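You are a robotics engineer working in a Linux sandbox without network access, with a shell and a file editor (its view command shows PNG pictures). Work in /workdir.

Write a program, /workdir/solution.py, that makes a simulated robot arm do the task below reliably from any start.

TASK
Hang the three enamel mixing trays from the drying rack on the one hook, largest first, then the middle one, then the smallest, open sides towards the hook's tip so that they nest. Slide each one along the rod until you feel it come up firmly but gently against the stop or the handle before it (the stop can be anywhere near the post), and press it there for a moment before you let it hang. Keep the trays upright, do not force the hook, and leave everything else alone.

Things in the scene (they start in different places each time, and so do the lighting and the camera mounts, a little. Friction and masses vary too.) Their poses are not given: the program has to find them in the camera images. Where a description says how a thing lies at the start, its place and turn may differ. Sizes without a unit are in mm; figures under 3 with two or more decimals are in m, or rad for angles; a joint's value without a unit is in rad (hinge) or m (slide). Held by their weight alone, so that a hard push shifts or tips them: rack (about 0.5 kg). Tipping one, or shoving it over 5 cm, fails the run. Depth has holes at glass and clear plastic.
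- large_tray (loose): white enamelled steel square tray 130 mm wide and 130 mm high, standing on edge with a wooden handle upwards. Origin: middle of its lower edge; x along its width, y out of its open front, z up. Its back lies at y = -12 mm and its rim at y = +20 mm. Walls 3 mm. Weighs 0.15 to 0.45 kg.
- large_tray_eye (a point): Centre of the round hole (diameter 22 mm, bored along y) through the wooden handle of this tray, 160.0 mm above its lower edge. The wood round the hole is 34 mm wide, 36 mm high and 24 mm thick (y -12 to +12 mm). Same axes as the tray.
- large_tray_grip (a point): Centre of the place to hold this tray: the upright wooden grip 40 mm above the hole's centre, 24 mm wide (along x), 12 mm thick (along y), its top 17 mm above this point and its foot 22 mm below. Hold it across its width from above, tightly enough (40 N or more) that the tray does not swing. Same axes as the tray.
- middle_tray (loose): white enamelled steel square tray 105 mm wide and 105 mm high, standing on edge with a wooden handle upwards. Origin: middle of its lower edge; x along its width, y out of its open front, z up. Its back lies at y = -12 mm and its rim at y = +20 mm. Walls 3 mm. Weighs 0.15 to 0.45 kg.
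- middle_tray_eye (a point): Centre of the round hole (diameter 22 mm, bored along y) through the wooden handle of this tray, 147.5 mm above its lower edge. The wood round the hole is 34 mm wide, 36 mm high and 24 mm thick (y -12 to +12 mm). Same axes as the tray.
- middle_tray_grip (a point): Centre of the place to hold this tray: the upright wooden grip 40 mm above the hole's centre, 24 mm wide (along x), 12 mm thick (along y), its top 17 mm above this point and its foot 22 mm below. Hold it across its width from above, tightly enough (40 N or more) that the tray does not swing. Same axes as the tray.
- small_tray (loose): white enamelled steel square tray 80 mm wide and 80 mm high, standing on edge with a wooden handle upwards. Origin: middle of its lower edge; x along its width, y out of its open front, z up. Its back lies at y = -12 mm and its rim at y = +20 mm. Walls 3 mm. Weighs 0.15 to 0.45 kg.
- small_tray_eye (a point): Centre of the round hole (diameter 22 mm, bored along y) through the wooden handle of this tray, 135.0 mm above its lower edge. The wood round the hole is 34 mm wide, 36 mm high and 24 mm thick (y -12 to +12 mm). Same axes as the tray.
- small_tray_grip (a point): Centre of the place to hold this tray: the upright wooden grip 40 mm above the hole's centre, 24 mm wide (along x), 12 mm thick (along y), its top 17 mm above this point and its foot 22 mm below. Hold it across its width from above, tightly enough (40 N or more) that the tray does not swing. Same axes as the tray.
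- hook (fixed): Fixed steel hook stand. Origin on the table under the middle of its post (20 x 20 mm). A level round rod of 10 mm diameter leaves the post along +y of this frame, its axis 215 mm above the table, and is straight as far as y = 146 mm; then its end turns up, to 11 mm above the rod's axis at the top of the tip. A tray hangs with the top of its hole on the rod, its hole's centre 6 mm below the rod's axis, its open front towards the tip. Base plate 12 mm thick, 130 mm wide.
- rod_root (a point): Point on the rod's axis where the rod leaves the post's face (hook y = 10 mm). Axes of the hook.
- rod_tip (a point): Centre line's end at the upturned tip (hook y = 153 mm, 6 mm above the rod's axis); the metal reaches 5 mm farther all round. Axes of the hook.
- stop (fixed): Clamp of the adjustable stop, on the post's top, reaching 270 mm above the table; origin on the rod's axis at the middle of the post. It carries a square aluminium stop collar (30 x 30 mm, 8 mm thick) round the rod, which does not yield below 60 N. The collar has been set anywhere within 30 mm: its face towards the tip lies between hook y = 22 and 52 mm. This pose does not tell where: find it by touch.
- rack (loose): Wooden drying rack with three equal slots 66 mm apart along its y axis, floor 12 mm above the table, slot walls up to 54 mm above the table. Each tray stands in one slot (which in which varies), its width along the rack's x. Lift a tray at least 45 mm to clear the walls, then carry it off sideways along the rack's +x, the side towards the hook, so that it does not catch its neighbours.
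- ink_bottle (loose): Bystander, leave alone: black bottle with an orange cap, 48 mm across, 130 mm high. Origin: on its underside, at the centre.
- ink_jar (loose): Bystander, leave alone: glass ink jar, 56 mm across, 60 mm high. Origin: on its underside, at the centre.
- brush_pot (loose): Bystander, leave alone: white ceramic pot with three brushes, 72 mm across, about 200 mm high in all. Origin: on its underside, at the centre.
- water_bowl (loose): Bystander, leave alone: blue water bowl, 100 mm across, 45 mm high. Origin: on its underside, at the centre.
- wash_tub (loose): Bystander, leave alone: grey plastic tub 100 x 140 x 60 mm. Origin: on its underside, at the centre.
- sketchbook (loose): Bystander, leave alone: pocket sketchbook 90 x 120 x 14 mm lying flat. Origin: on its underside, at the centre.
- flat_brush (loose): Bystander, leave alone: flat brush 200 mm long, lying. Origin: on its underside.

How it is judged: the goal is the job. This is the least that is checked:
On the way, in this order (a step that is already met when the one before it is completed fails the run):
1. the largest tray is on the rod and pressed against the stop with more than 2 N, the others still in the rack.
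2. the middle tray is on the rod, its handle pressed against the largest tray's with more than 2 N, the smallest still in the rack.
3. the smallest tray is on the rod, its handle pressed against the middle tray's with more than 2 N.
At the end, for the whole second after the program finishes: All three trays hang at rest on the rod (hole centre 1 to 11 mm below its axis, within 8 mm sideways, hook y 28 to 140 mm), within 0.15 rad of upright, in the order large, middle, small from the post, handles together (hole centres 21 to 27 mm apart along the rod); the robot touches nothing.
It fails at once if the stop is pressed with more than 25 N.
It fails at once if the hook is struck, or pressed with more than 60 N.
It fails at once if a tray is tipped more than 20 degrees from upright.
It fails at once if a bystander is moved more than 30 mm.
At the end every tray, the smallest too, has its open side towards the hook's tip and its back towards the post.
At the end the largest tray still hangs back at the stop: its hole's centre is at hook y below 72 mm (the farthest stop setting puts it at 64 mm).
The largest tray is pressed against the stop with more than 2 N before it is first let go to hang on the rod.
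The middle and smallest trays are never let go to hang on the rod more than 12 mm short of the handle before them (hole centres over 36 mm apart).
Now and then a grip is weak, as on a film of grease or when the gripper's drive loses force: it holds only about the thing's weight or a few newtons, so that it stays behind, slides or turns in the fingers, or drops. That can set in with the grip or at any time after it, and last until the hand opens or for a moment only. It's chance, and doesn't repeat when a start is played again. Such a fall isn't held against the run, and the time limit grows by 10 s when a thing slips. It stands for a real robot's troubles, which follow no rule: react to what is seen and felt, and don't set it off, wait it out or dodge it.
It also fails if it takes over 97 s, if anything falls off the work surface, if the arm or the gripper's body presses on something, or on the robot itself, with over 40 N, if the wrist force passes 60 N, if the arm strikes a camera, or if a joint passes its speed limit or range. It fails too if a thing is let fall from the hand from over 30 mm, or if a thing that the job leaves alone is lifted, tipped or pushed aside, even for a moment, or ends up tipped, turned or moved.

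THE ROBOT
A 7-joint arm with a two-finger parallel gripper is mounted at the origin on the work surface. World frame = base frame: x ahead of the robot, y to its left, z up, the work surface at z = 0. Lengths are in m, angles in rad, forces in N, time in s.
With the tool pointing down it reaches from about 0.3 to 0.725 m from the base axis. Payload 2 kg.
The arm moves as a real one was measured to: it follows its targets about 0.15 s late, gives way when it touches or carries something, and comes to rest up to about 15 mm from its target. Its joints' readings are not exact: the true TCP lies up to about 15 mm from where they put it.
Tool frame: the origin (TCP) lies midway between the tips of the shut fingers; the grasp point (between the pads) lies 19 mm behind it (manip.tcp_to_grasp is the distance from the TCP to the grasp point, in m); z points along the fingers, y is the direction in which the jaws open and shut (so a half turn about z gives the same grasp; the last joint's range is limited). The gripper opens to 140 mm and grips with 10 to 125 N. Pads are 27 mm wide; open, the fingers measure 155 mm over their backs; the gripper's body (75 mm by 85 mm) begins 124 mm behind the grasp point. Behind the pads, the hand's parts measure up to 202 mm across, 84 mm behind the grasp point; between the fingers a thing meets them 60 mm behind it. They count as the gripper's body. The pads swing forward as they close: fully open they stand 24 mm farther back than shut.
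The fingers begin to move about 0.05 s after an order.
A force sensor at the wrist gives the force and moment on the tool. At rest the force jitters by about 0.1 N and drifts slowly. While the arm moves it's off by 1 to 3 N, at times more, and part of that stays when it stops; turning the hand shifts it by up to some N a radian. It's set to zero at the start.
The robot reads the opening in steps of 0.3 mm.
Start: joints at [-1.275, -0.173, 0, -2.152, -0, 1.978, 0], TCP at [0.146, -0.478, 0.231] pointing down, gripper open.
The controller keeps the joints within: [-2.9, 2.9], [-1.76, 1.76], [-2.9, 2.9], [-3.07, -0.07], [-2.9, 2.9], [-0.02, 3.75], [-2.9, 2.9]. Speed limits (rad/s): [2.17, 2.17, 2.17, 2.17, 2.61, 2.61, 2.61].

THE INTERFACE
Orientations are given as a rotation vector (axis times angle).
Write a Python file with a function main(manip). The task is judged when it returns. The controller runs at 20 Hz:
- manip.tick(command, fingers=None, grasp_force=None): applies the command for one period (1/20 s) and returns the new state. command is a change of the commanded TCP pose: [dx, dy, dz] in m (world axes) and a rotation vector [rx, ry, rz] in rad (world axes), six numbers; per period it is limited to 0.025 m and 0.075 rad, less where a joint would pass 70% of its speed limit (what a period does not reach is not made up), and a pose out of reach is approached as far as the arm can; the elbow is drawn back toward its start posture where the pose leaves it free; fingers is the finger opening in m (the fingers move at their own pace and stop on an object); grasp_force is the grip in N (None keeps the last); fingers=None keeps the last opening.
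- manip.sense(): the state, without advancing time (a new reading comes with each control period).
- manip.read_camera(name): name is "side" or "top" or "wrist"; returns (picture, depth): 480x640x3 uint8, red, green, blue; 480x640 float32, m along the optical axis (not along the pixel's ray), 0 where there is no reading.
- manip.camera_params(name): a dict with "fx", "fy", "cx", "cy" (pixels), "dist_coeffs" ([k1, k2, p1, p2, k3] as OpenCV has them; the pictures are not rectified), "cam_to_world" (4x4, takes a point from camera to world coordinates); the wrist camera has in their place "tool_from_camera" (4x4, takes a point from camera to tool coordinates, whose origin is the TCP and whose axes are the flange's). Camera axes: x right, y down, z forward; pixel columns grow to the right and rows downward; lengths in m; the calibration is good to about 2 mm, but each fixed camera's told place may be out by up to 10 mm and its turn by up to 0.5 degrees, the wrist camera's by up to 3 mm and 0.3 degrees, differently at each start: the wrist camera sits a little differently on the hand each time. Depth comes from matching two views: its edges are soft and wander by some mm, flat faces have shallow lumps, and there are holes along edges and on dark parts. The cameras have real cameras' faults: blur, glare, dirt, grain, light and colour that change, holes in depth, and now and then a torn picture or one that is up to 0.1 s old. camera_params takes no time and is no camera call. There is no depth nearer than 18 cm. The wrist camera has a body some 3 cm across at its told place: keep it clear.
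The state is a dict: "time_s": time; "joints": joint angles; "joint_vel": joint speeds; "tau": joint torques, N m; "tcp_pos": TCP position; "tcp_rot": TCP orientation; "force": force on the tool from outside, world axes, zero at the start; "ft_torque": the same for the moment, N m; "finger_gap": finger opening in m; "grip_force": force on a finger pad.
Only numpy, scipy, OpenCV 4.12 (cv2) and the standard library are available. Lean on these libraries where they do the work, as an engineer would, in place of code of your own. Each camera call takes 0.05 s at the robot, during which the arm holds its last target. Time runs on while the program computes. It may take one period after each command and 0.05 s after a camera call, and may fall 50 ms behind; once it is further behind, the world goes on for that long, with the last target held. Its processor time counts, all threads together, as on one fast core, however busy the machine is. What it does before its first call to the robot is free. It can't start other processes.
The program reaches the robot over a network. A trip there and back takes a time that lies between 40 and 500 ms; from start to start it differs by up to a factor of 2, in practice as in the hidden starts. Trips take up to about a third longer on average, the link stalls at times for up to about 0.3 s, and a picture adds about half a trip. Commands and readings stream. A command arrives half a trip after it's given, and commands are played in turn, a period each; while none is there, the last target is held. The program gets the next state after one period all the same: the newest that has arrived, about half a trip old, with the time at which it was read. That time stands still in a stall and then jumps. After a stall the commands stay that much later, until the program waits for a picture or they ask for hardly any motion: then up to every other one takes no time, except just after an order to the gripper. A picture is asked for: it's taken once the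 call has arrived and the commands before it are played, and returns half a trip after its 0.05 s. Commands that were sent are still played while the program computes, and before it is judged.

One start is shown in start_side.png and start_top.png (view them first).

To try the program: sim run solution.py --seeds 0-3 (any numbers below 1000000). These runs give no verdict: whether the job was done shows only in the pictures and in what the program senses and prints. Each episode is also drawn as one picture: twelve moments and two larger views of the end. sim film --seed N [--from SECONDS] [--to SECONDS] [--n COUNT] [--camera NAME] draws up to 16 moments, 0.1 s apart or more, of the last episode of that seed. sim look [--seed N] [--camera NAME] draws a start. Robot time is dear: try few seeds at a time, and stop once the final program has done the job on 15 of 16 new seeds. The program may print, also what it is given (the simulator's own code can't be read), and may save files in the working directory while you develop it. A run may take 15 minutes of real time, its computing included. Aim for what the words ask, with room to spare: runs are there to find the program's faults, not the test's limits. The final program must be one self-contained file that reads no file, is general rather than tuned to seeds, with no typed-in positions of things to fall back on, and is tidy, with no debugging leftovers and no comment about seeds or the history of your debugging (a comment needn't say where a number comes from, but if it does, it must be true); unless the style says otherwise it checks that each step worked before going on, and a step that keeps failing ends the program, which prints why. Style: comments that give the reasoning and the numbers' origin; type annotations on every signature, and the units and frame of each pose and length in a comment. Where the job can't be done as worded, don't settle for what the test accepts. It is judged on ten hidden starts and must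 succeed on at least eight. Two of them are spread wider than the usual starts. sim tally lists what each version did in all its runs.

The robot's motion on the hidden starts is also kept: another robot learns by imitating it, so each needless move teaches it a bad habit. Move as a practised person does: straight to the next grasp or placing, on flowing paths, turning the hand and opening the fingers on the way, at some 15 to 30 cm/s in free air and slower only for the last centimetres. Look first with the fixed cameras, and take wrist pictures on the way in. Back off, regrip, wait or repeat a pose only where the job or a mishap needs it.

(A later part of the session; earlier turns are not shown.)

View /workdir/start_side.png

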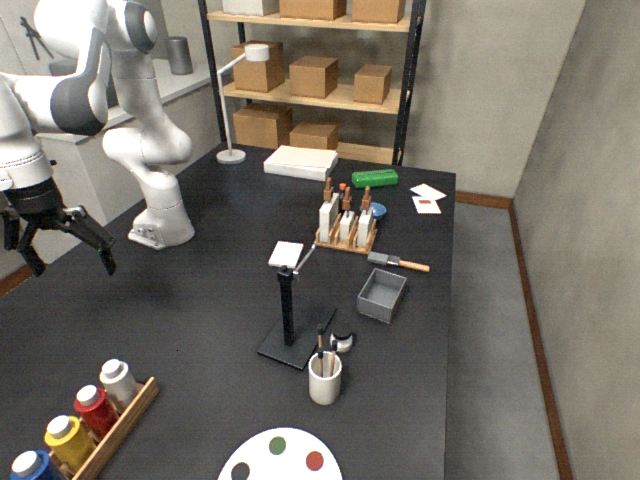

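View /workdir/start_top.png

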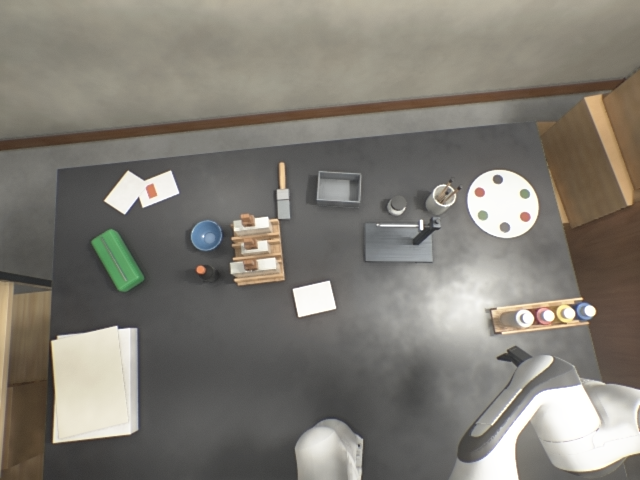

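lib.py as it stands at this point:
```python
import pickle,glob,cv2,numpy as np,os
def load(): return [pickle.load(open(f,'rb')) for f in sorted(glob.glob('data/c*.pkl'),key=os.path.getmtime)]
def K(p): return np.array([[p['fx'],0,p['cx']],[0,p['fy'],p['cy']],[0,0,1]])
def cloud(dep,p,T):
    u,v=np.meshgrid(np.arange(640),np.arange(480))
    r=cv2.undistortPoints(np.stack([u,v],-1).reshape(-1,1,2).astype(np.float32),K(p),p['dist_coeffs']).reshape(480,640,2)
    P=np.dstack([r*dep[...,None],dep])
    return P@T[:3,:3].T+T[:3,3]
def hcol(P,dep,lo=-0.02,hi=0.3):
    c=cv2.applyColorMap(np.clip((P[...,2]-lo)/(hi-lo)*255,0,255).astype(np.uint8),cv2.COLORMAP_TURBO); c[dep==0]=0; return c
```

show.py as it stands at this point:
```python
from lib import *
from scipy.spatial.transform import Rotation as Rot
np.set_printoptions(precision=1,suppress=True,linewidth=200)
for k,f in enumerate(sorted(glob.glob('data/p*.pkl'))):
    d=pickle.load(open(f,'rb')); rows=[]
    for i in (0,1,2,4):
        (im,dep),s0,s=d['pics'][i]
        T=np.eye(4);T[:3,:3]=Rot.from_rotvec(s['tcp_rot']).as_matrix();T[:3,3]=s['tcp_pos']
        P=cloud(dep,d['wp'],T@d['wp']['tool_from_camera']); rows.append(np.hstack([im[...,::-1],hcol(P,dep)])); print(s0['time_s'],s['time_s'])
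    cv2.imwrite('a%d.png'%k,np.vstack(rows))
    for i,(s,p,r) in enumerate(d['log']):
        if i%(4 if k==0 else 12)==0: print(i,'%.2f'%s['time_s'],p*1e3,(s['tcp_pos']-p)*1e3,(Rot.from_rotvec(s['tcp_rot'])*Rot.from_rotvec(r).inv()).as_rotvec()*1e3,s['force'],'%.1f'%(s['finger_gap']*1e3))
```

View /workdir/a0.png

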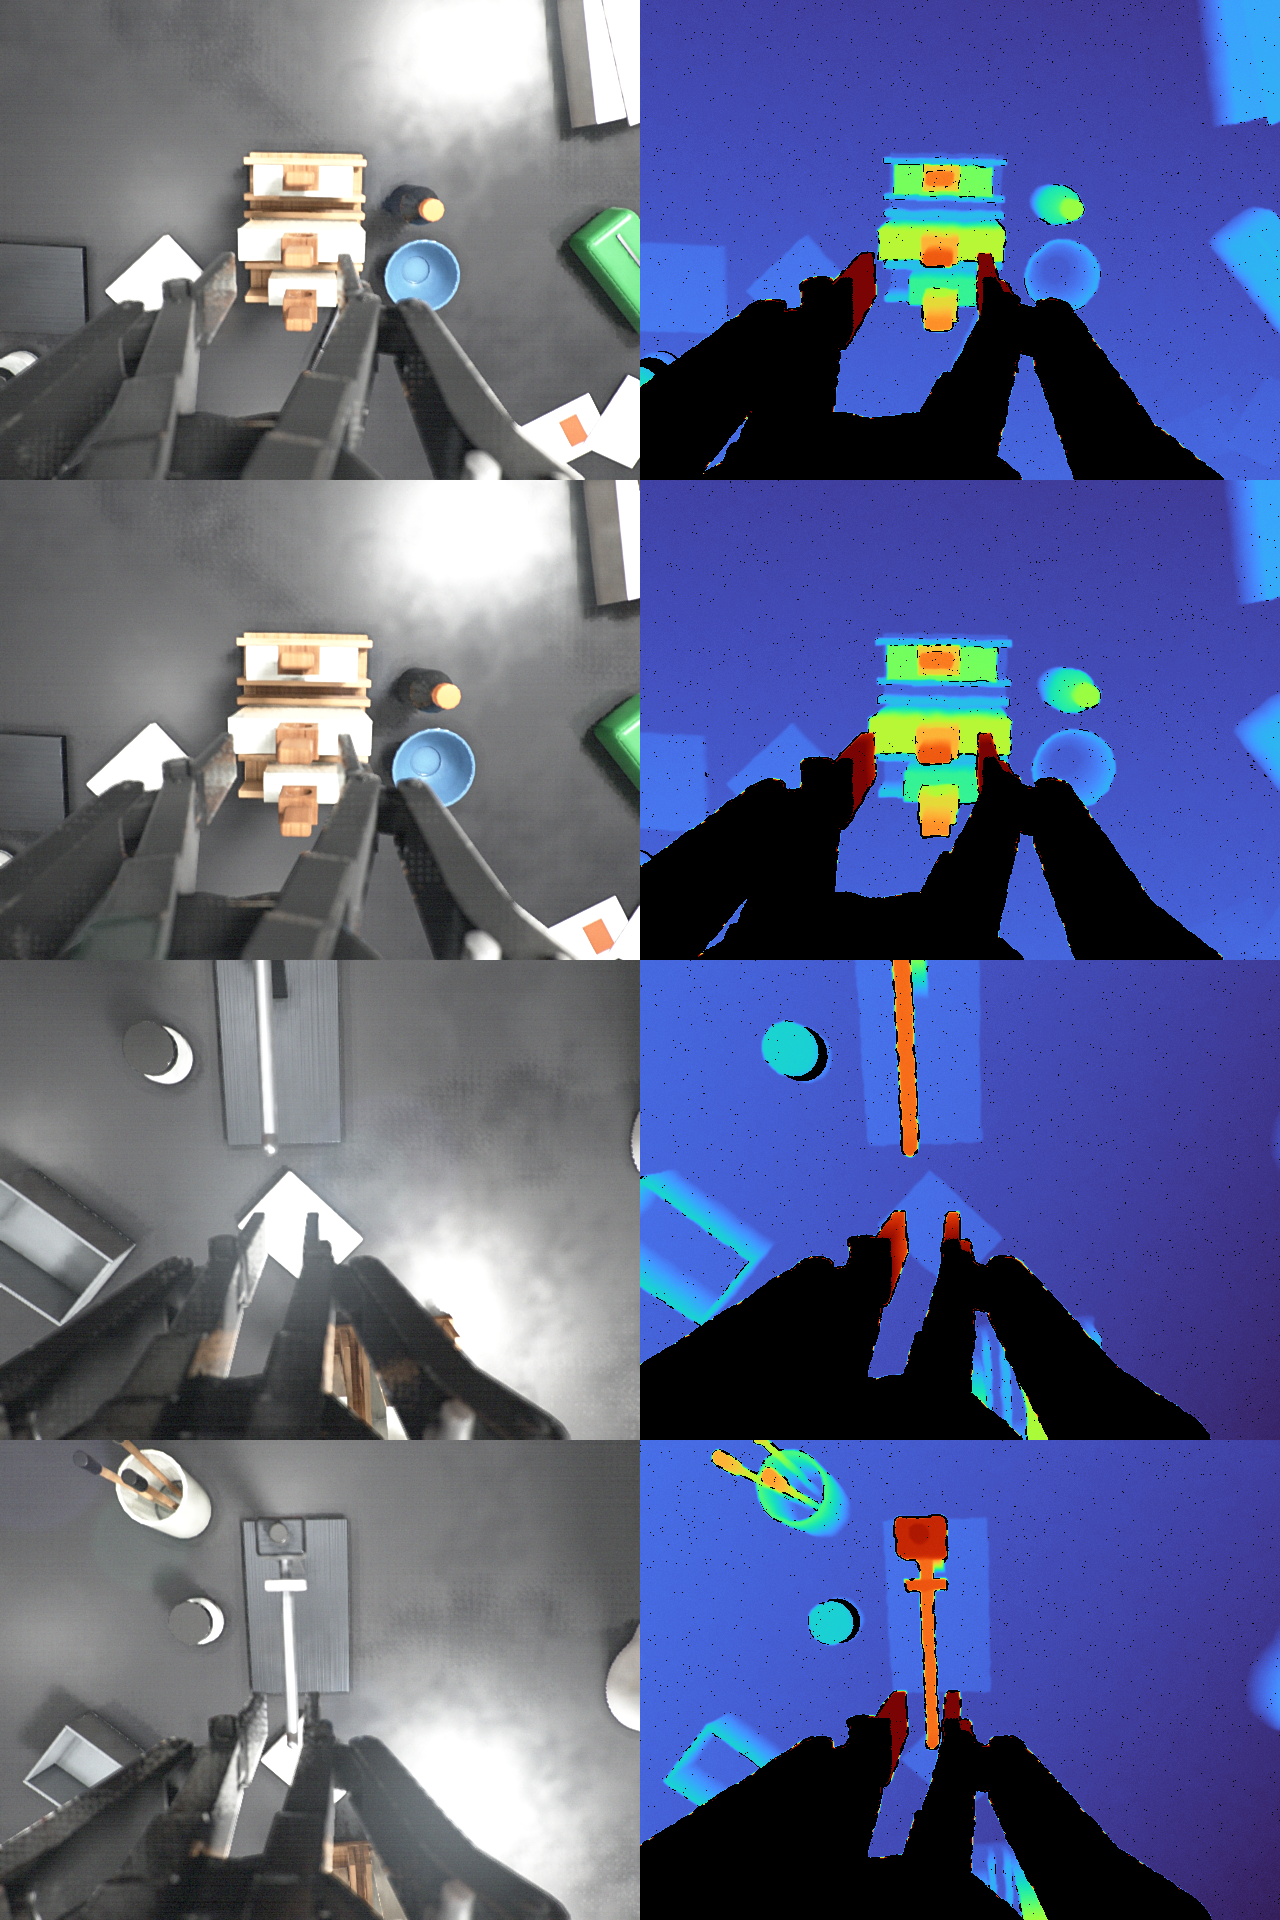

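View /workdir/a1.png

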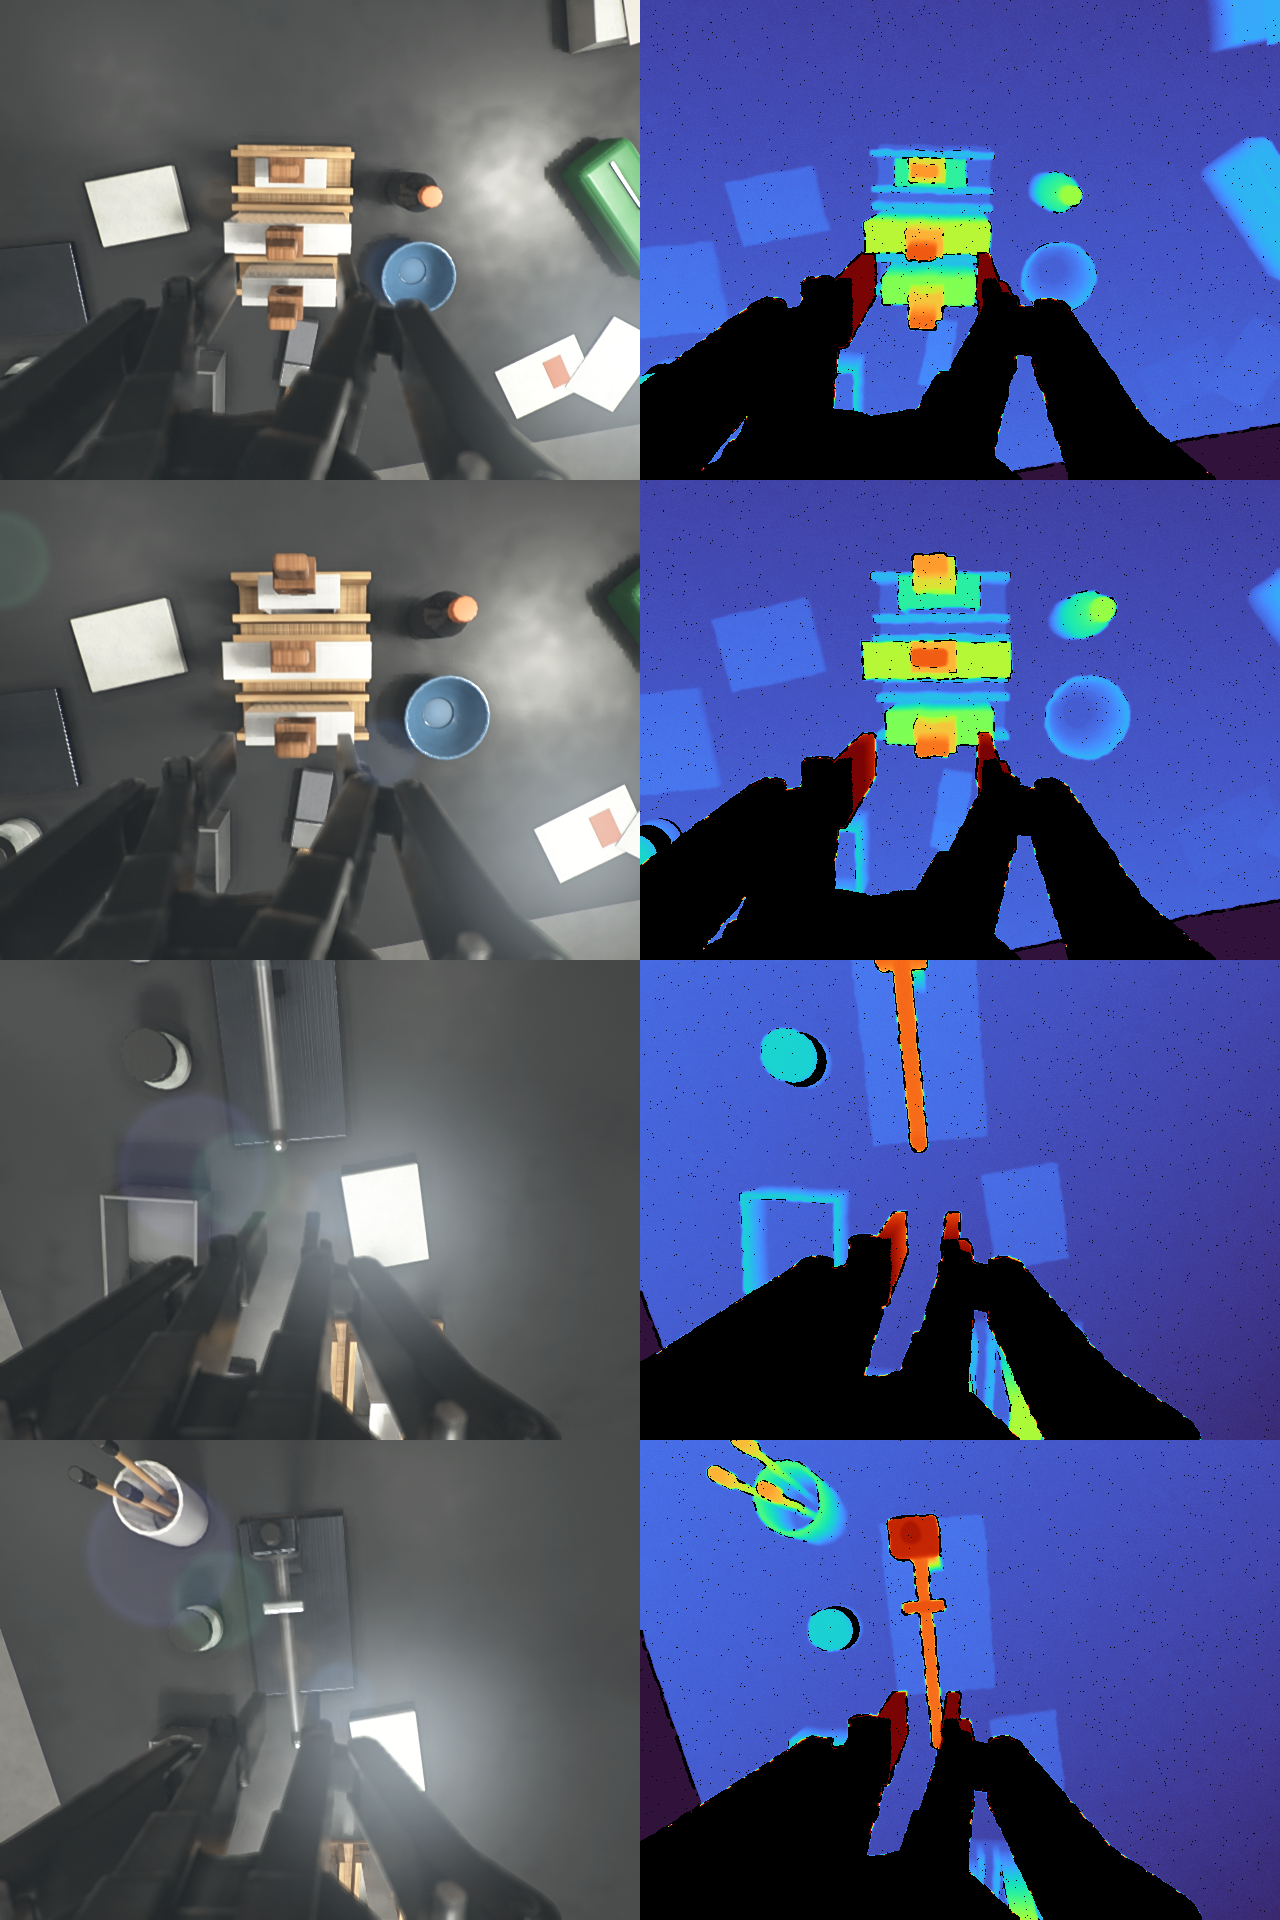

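```bash
cd /workdir; cat > kin.py <<'E'
import numpy as np
from scipy.spatial.transform import Rotation as Rot
DH=[(0,.333,0),(0,0,-np.pi/2),(0,.316,np.pi/2),(.0825,0,np.pi/2),(-.0825,.384,-np.pi/2),(0,0,np.pi/2),(.088,0,np.pi/2)]
def fk(q,L=0.107+0.2448):
    T=np.eye(4);z=[];o=[]
    for (a,d,al),t in zip(DH,q):
        c,s,ca,sa=np.cos(t),np.sin(t),np.cos(al),np.sin(al)
        T=T@np.array([[c,-s,0,a],[s*ca,c*ca,-sa,-d*sa],[s*sa,c*sa,ca,d*ca],[0,0,0,1]]);z.append(T[:3,2]);o.append(T[:3,3])
    p=T[:3,3]+T[:3,2]*L; z=np.array(z)
    return p,T[:3,:3],np.vstack([np.cross(z,p-np.array(o)).T,z.T])
def plot(series,name,W=1800,H=230):
    import cv2
    ims=[]
    for title,Y in series:
        Y=np.array(Y);im=np.full((H,W,3),255,np.uint8);m=max(np.abs(Y).max(),1e-9)
        cv2.line(im,(0,H//2),(W,H//2),(180,180,180))
        for y,c in zip(Y,[(0,0,255),(0,160,0),(255,0,0),(0,0,0)]):
            cv2.polylines(im,[np.c_[np.linspace(0,W-1,len(y)),H/2-y/m*(H/2-5)].astype(np.int32)],False,c)
        cv2.putText(im,'%s max %.1f'%(title,m),(5,15),0,.5,(0,0,0)); im[-1]=0; ims.append(im)
    cv2.imwrite(name,np.vstack(ims))
E
cat > show.py <<'E'
from lib import *
from kin import *
np.set_printoptions(precision=4,suppress=True,linewidth=200)
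for k,f in enumerate(sorted(glob.glob('data/p*.pkl'))):
    d=pickle.load(open(f,'rb')); L=d['log']
    for i in (0,100,300):
        s=L[i][0];p,R,J=fk(s['joints']); print(R.T@(s['tcp_pos']-p),Rot.from_matrix(R.T@Rot.from_rotvec(s['tcp_rot']).as_matrix()).as_rotvec(),s['joints'])
    q0=L[0][0]['joints'].copy();q=q0.copy();Q=[]
    for s,pc,rc in L:
        for it in range(3):
            p,R,J=fk(q);e=np.r_[pc-p,(Rot.from_rotvec(rc)*Rot.from_matrix(R).inv()).as_rotvec()]
            Ji=np.linalg.pinv(J); q=q+Ji@e
        p,R,J=fk(q);Ji=np.linalg.pinv(J)
        q=q+(np.eye(7)-Ji@J)@(q0-q)*0.1
        Q.append(q)
    Q=np.array(Q);M=np.array([l[0]['joints'] for l in L])
    n=5
    plot([('q%d'%(j+1),[np.clip((Q[:-n,j]-M[n:,j])*1e3,-40,40),np.clip(np.gradient(M[n:,j])*2e3,-10,10)]) for j in range(7)],'a%d.png'%k)
    print(Q[::40,2],M[::40,2])
E
python3 show.py
```

```text
[ 0.     -0.     -0.0009] [ 0.  0. -0.] [-1.275  -0.1743  0.     -2.1534 -0.      1.9783  0.    ]
[-0.     -0.     -0.0009] [ 0. -0. -0.] [-0.0881 -0.2645  0.4133 -1.9921  0.1161  1.738   0.5271]
[ 0.     -0.     -0.0009] [ 0.  0. -0.] [ 0.1276 -0.2259 -0.3062 -2.0265 -0.0675  1.8322 -1.4048]
[0.0001 0.1958 0.8145 0.8445 0.837  0.8373 0.8377 0.3752 0.393  0.3796 0.2969 0.2844] [ 0.      0.1501  0.5322  0.3142  0.16    0.0865  0.0517 -0.313  -0.2227 -0.115  -0.1082 -0.0906]
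[-0.     -0.     -0.0009] [ 0. -0.  0.] [-1.275  -0.1743 -0.     -2.1533  0.      1.9783 -0.    ]
[-0.     -0.     -0.0009] [ 0. -0.  0.] [-0.0976  0.0355  0.4142 -1.6948 -0.0051  1.7428  0.5201]
[ 0.      0.     -0.0009] [-0.  0.  0.] [-0.1228  0.1513 -0.058  -1.596  -0.0085  1.7622 -1.5581]
[0.0001 0.2007 0.8605 0.6244 0.5895 0.5933 0.5938 0.6157 0.6223 0.6144 0.5656 0.5566] [-0.      0.151   0.5554  0.2868  0.1415  0.0767  0.0472 -0.0505 -0.0497 -0.0328 -0.04   -0.044 ]
```

```bash
cd /workdir; cat > show.py <<'E'
from lib import *
from kin import *
np.set_printoptions(precision=3,suppress=True,linewidth=200)
def sim(L,g,mode):
    q0=L[0][0]['joints'].copy();q=q0.copy();Q=[]
    for s,pc,rc in L:
        p,R,J=fk(q,.107+.2439);Ji=np.linalg.pinv(J)
        w=np.eye(7)[2] if mode==0 else np.array([0,1,1,1,1,1,0]) if mode==1 else np.array([0,0,1,0,1,0,0])
        q=q+(np.eye(7)-Ji@J)@((q0-q)*w)*g
        for it in range(3):
            p,R,J=fk(q,.107+.2439);e=np.r_[pc-p,(Rot.from_rotvec(rc)*Rot.from_matrix(R).inv()).as_rotvec()]
            Ji=np.linalg.pinv(J); q=q+Ji@e
        Q.append(q)
    return np.array(Q)
for k,f in enumerate(sorted(glob.glob('data/p*.pkl'))):
    d=pickle.load(open(f,'rb')); L=d['log'];M=np.array([l[0]['joints'] for l in L]);n=5
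    best=[]
    for mode in range(3):
      for g in (.02,.03,.04,.05,.06,.08,.1):
        Q=sim(L,g,mode);best.append((np.std(Q[:-n,2]-M[n:,2]),g,mode))
    print(sorted(best)[:4]);Q=sim(L,*min(best)[1:])
    plot([('q%d'%(j+1),[np.clip((Q[:-n,j]-M[n:,j])*1e3,-40,40),np.clip(np.gradient(M[n:,j])*2e3,-10,10)]) for j in range(7)],'a%d.png'%k)
E
python3 show.py
```

View /workdir/a0.png

```text
[(np.float64(0.01618383243610967), 0.04, 1), (np.float64(0.017438395336862738), 0.04, 2), (np.float64(0.02943514534535829), 0.04, 0), (np.float64(0.030855866617448165), 0.05, 0)]
[(np.float64(0.020047612068010125), 0.04, 0), (np.float64(0.021426145114857766), 0.04, 2), (np.float64(0.02241309881277965), 0.03, 1), (np.float64(0.02575341938439087), 0.04, 1)]
```

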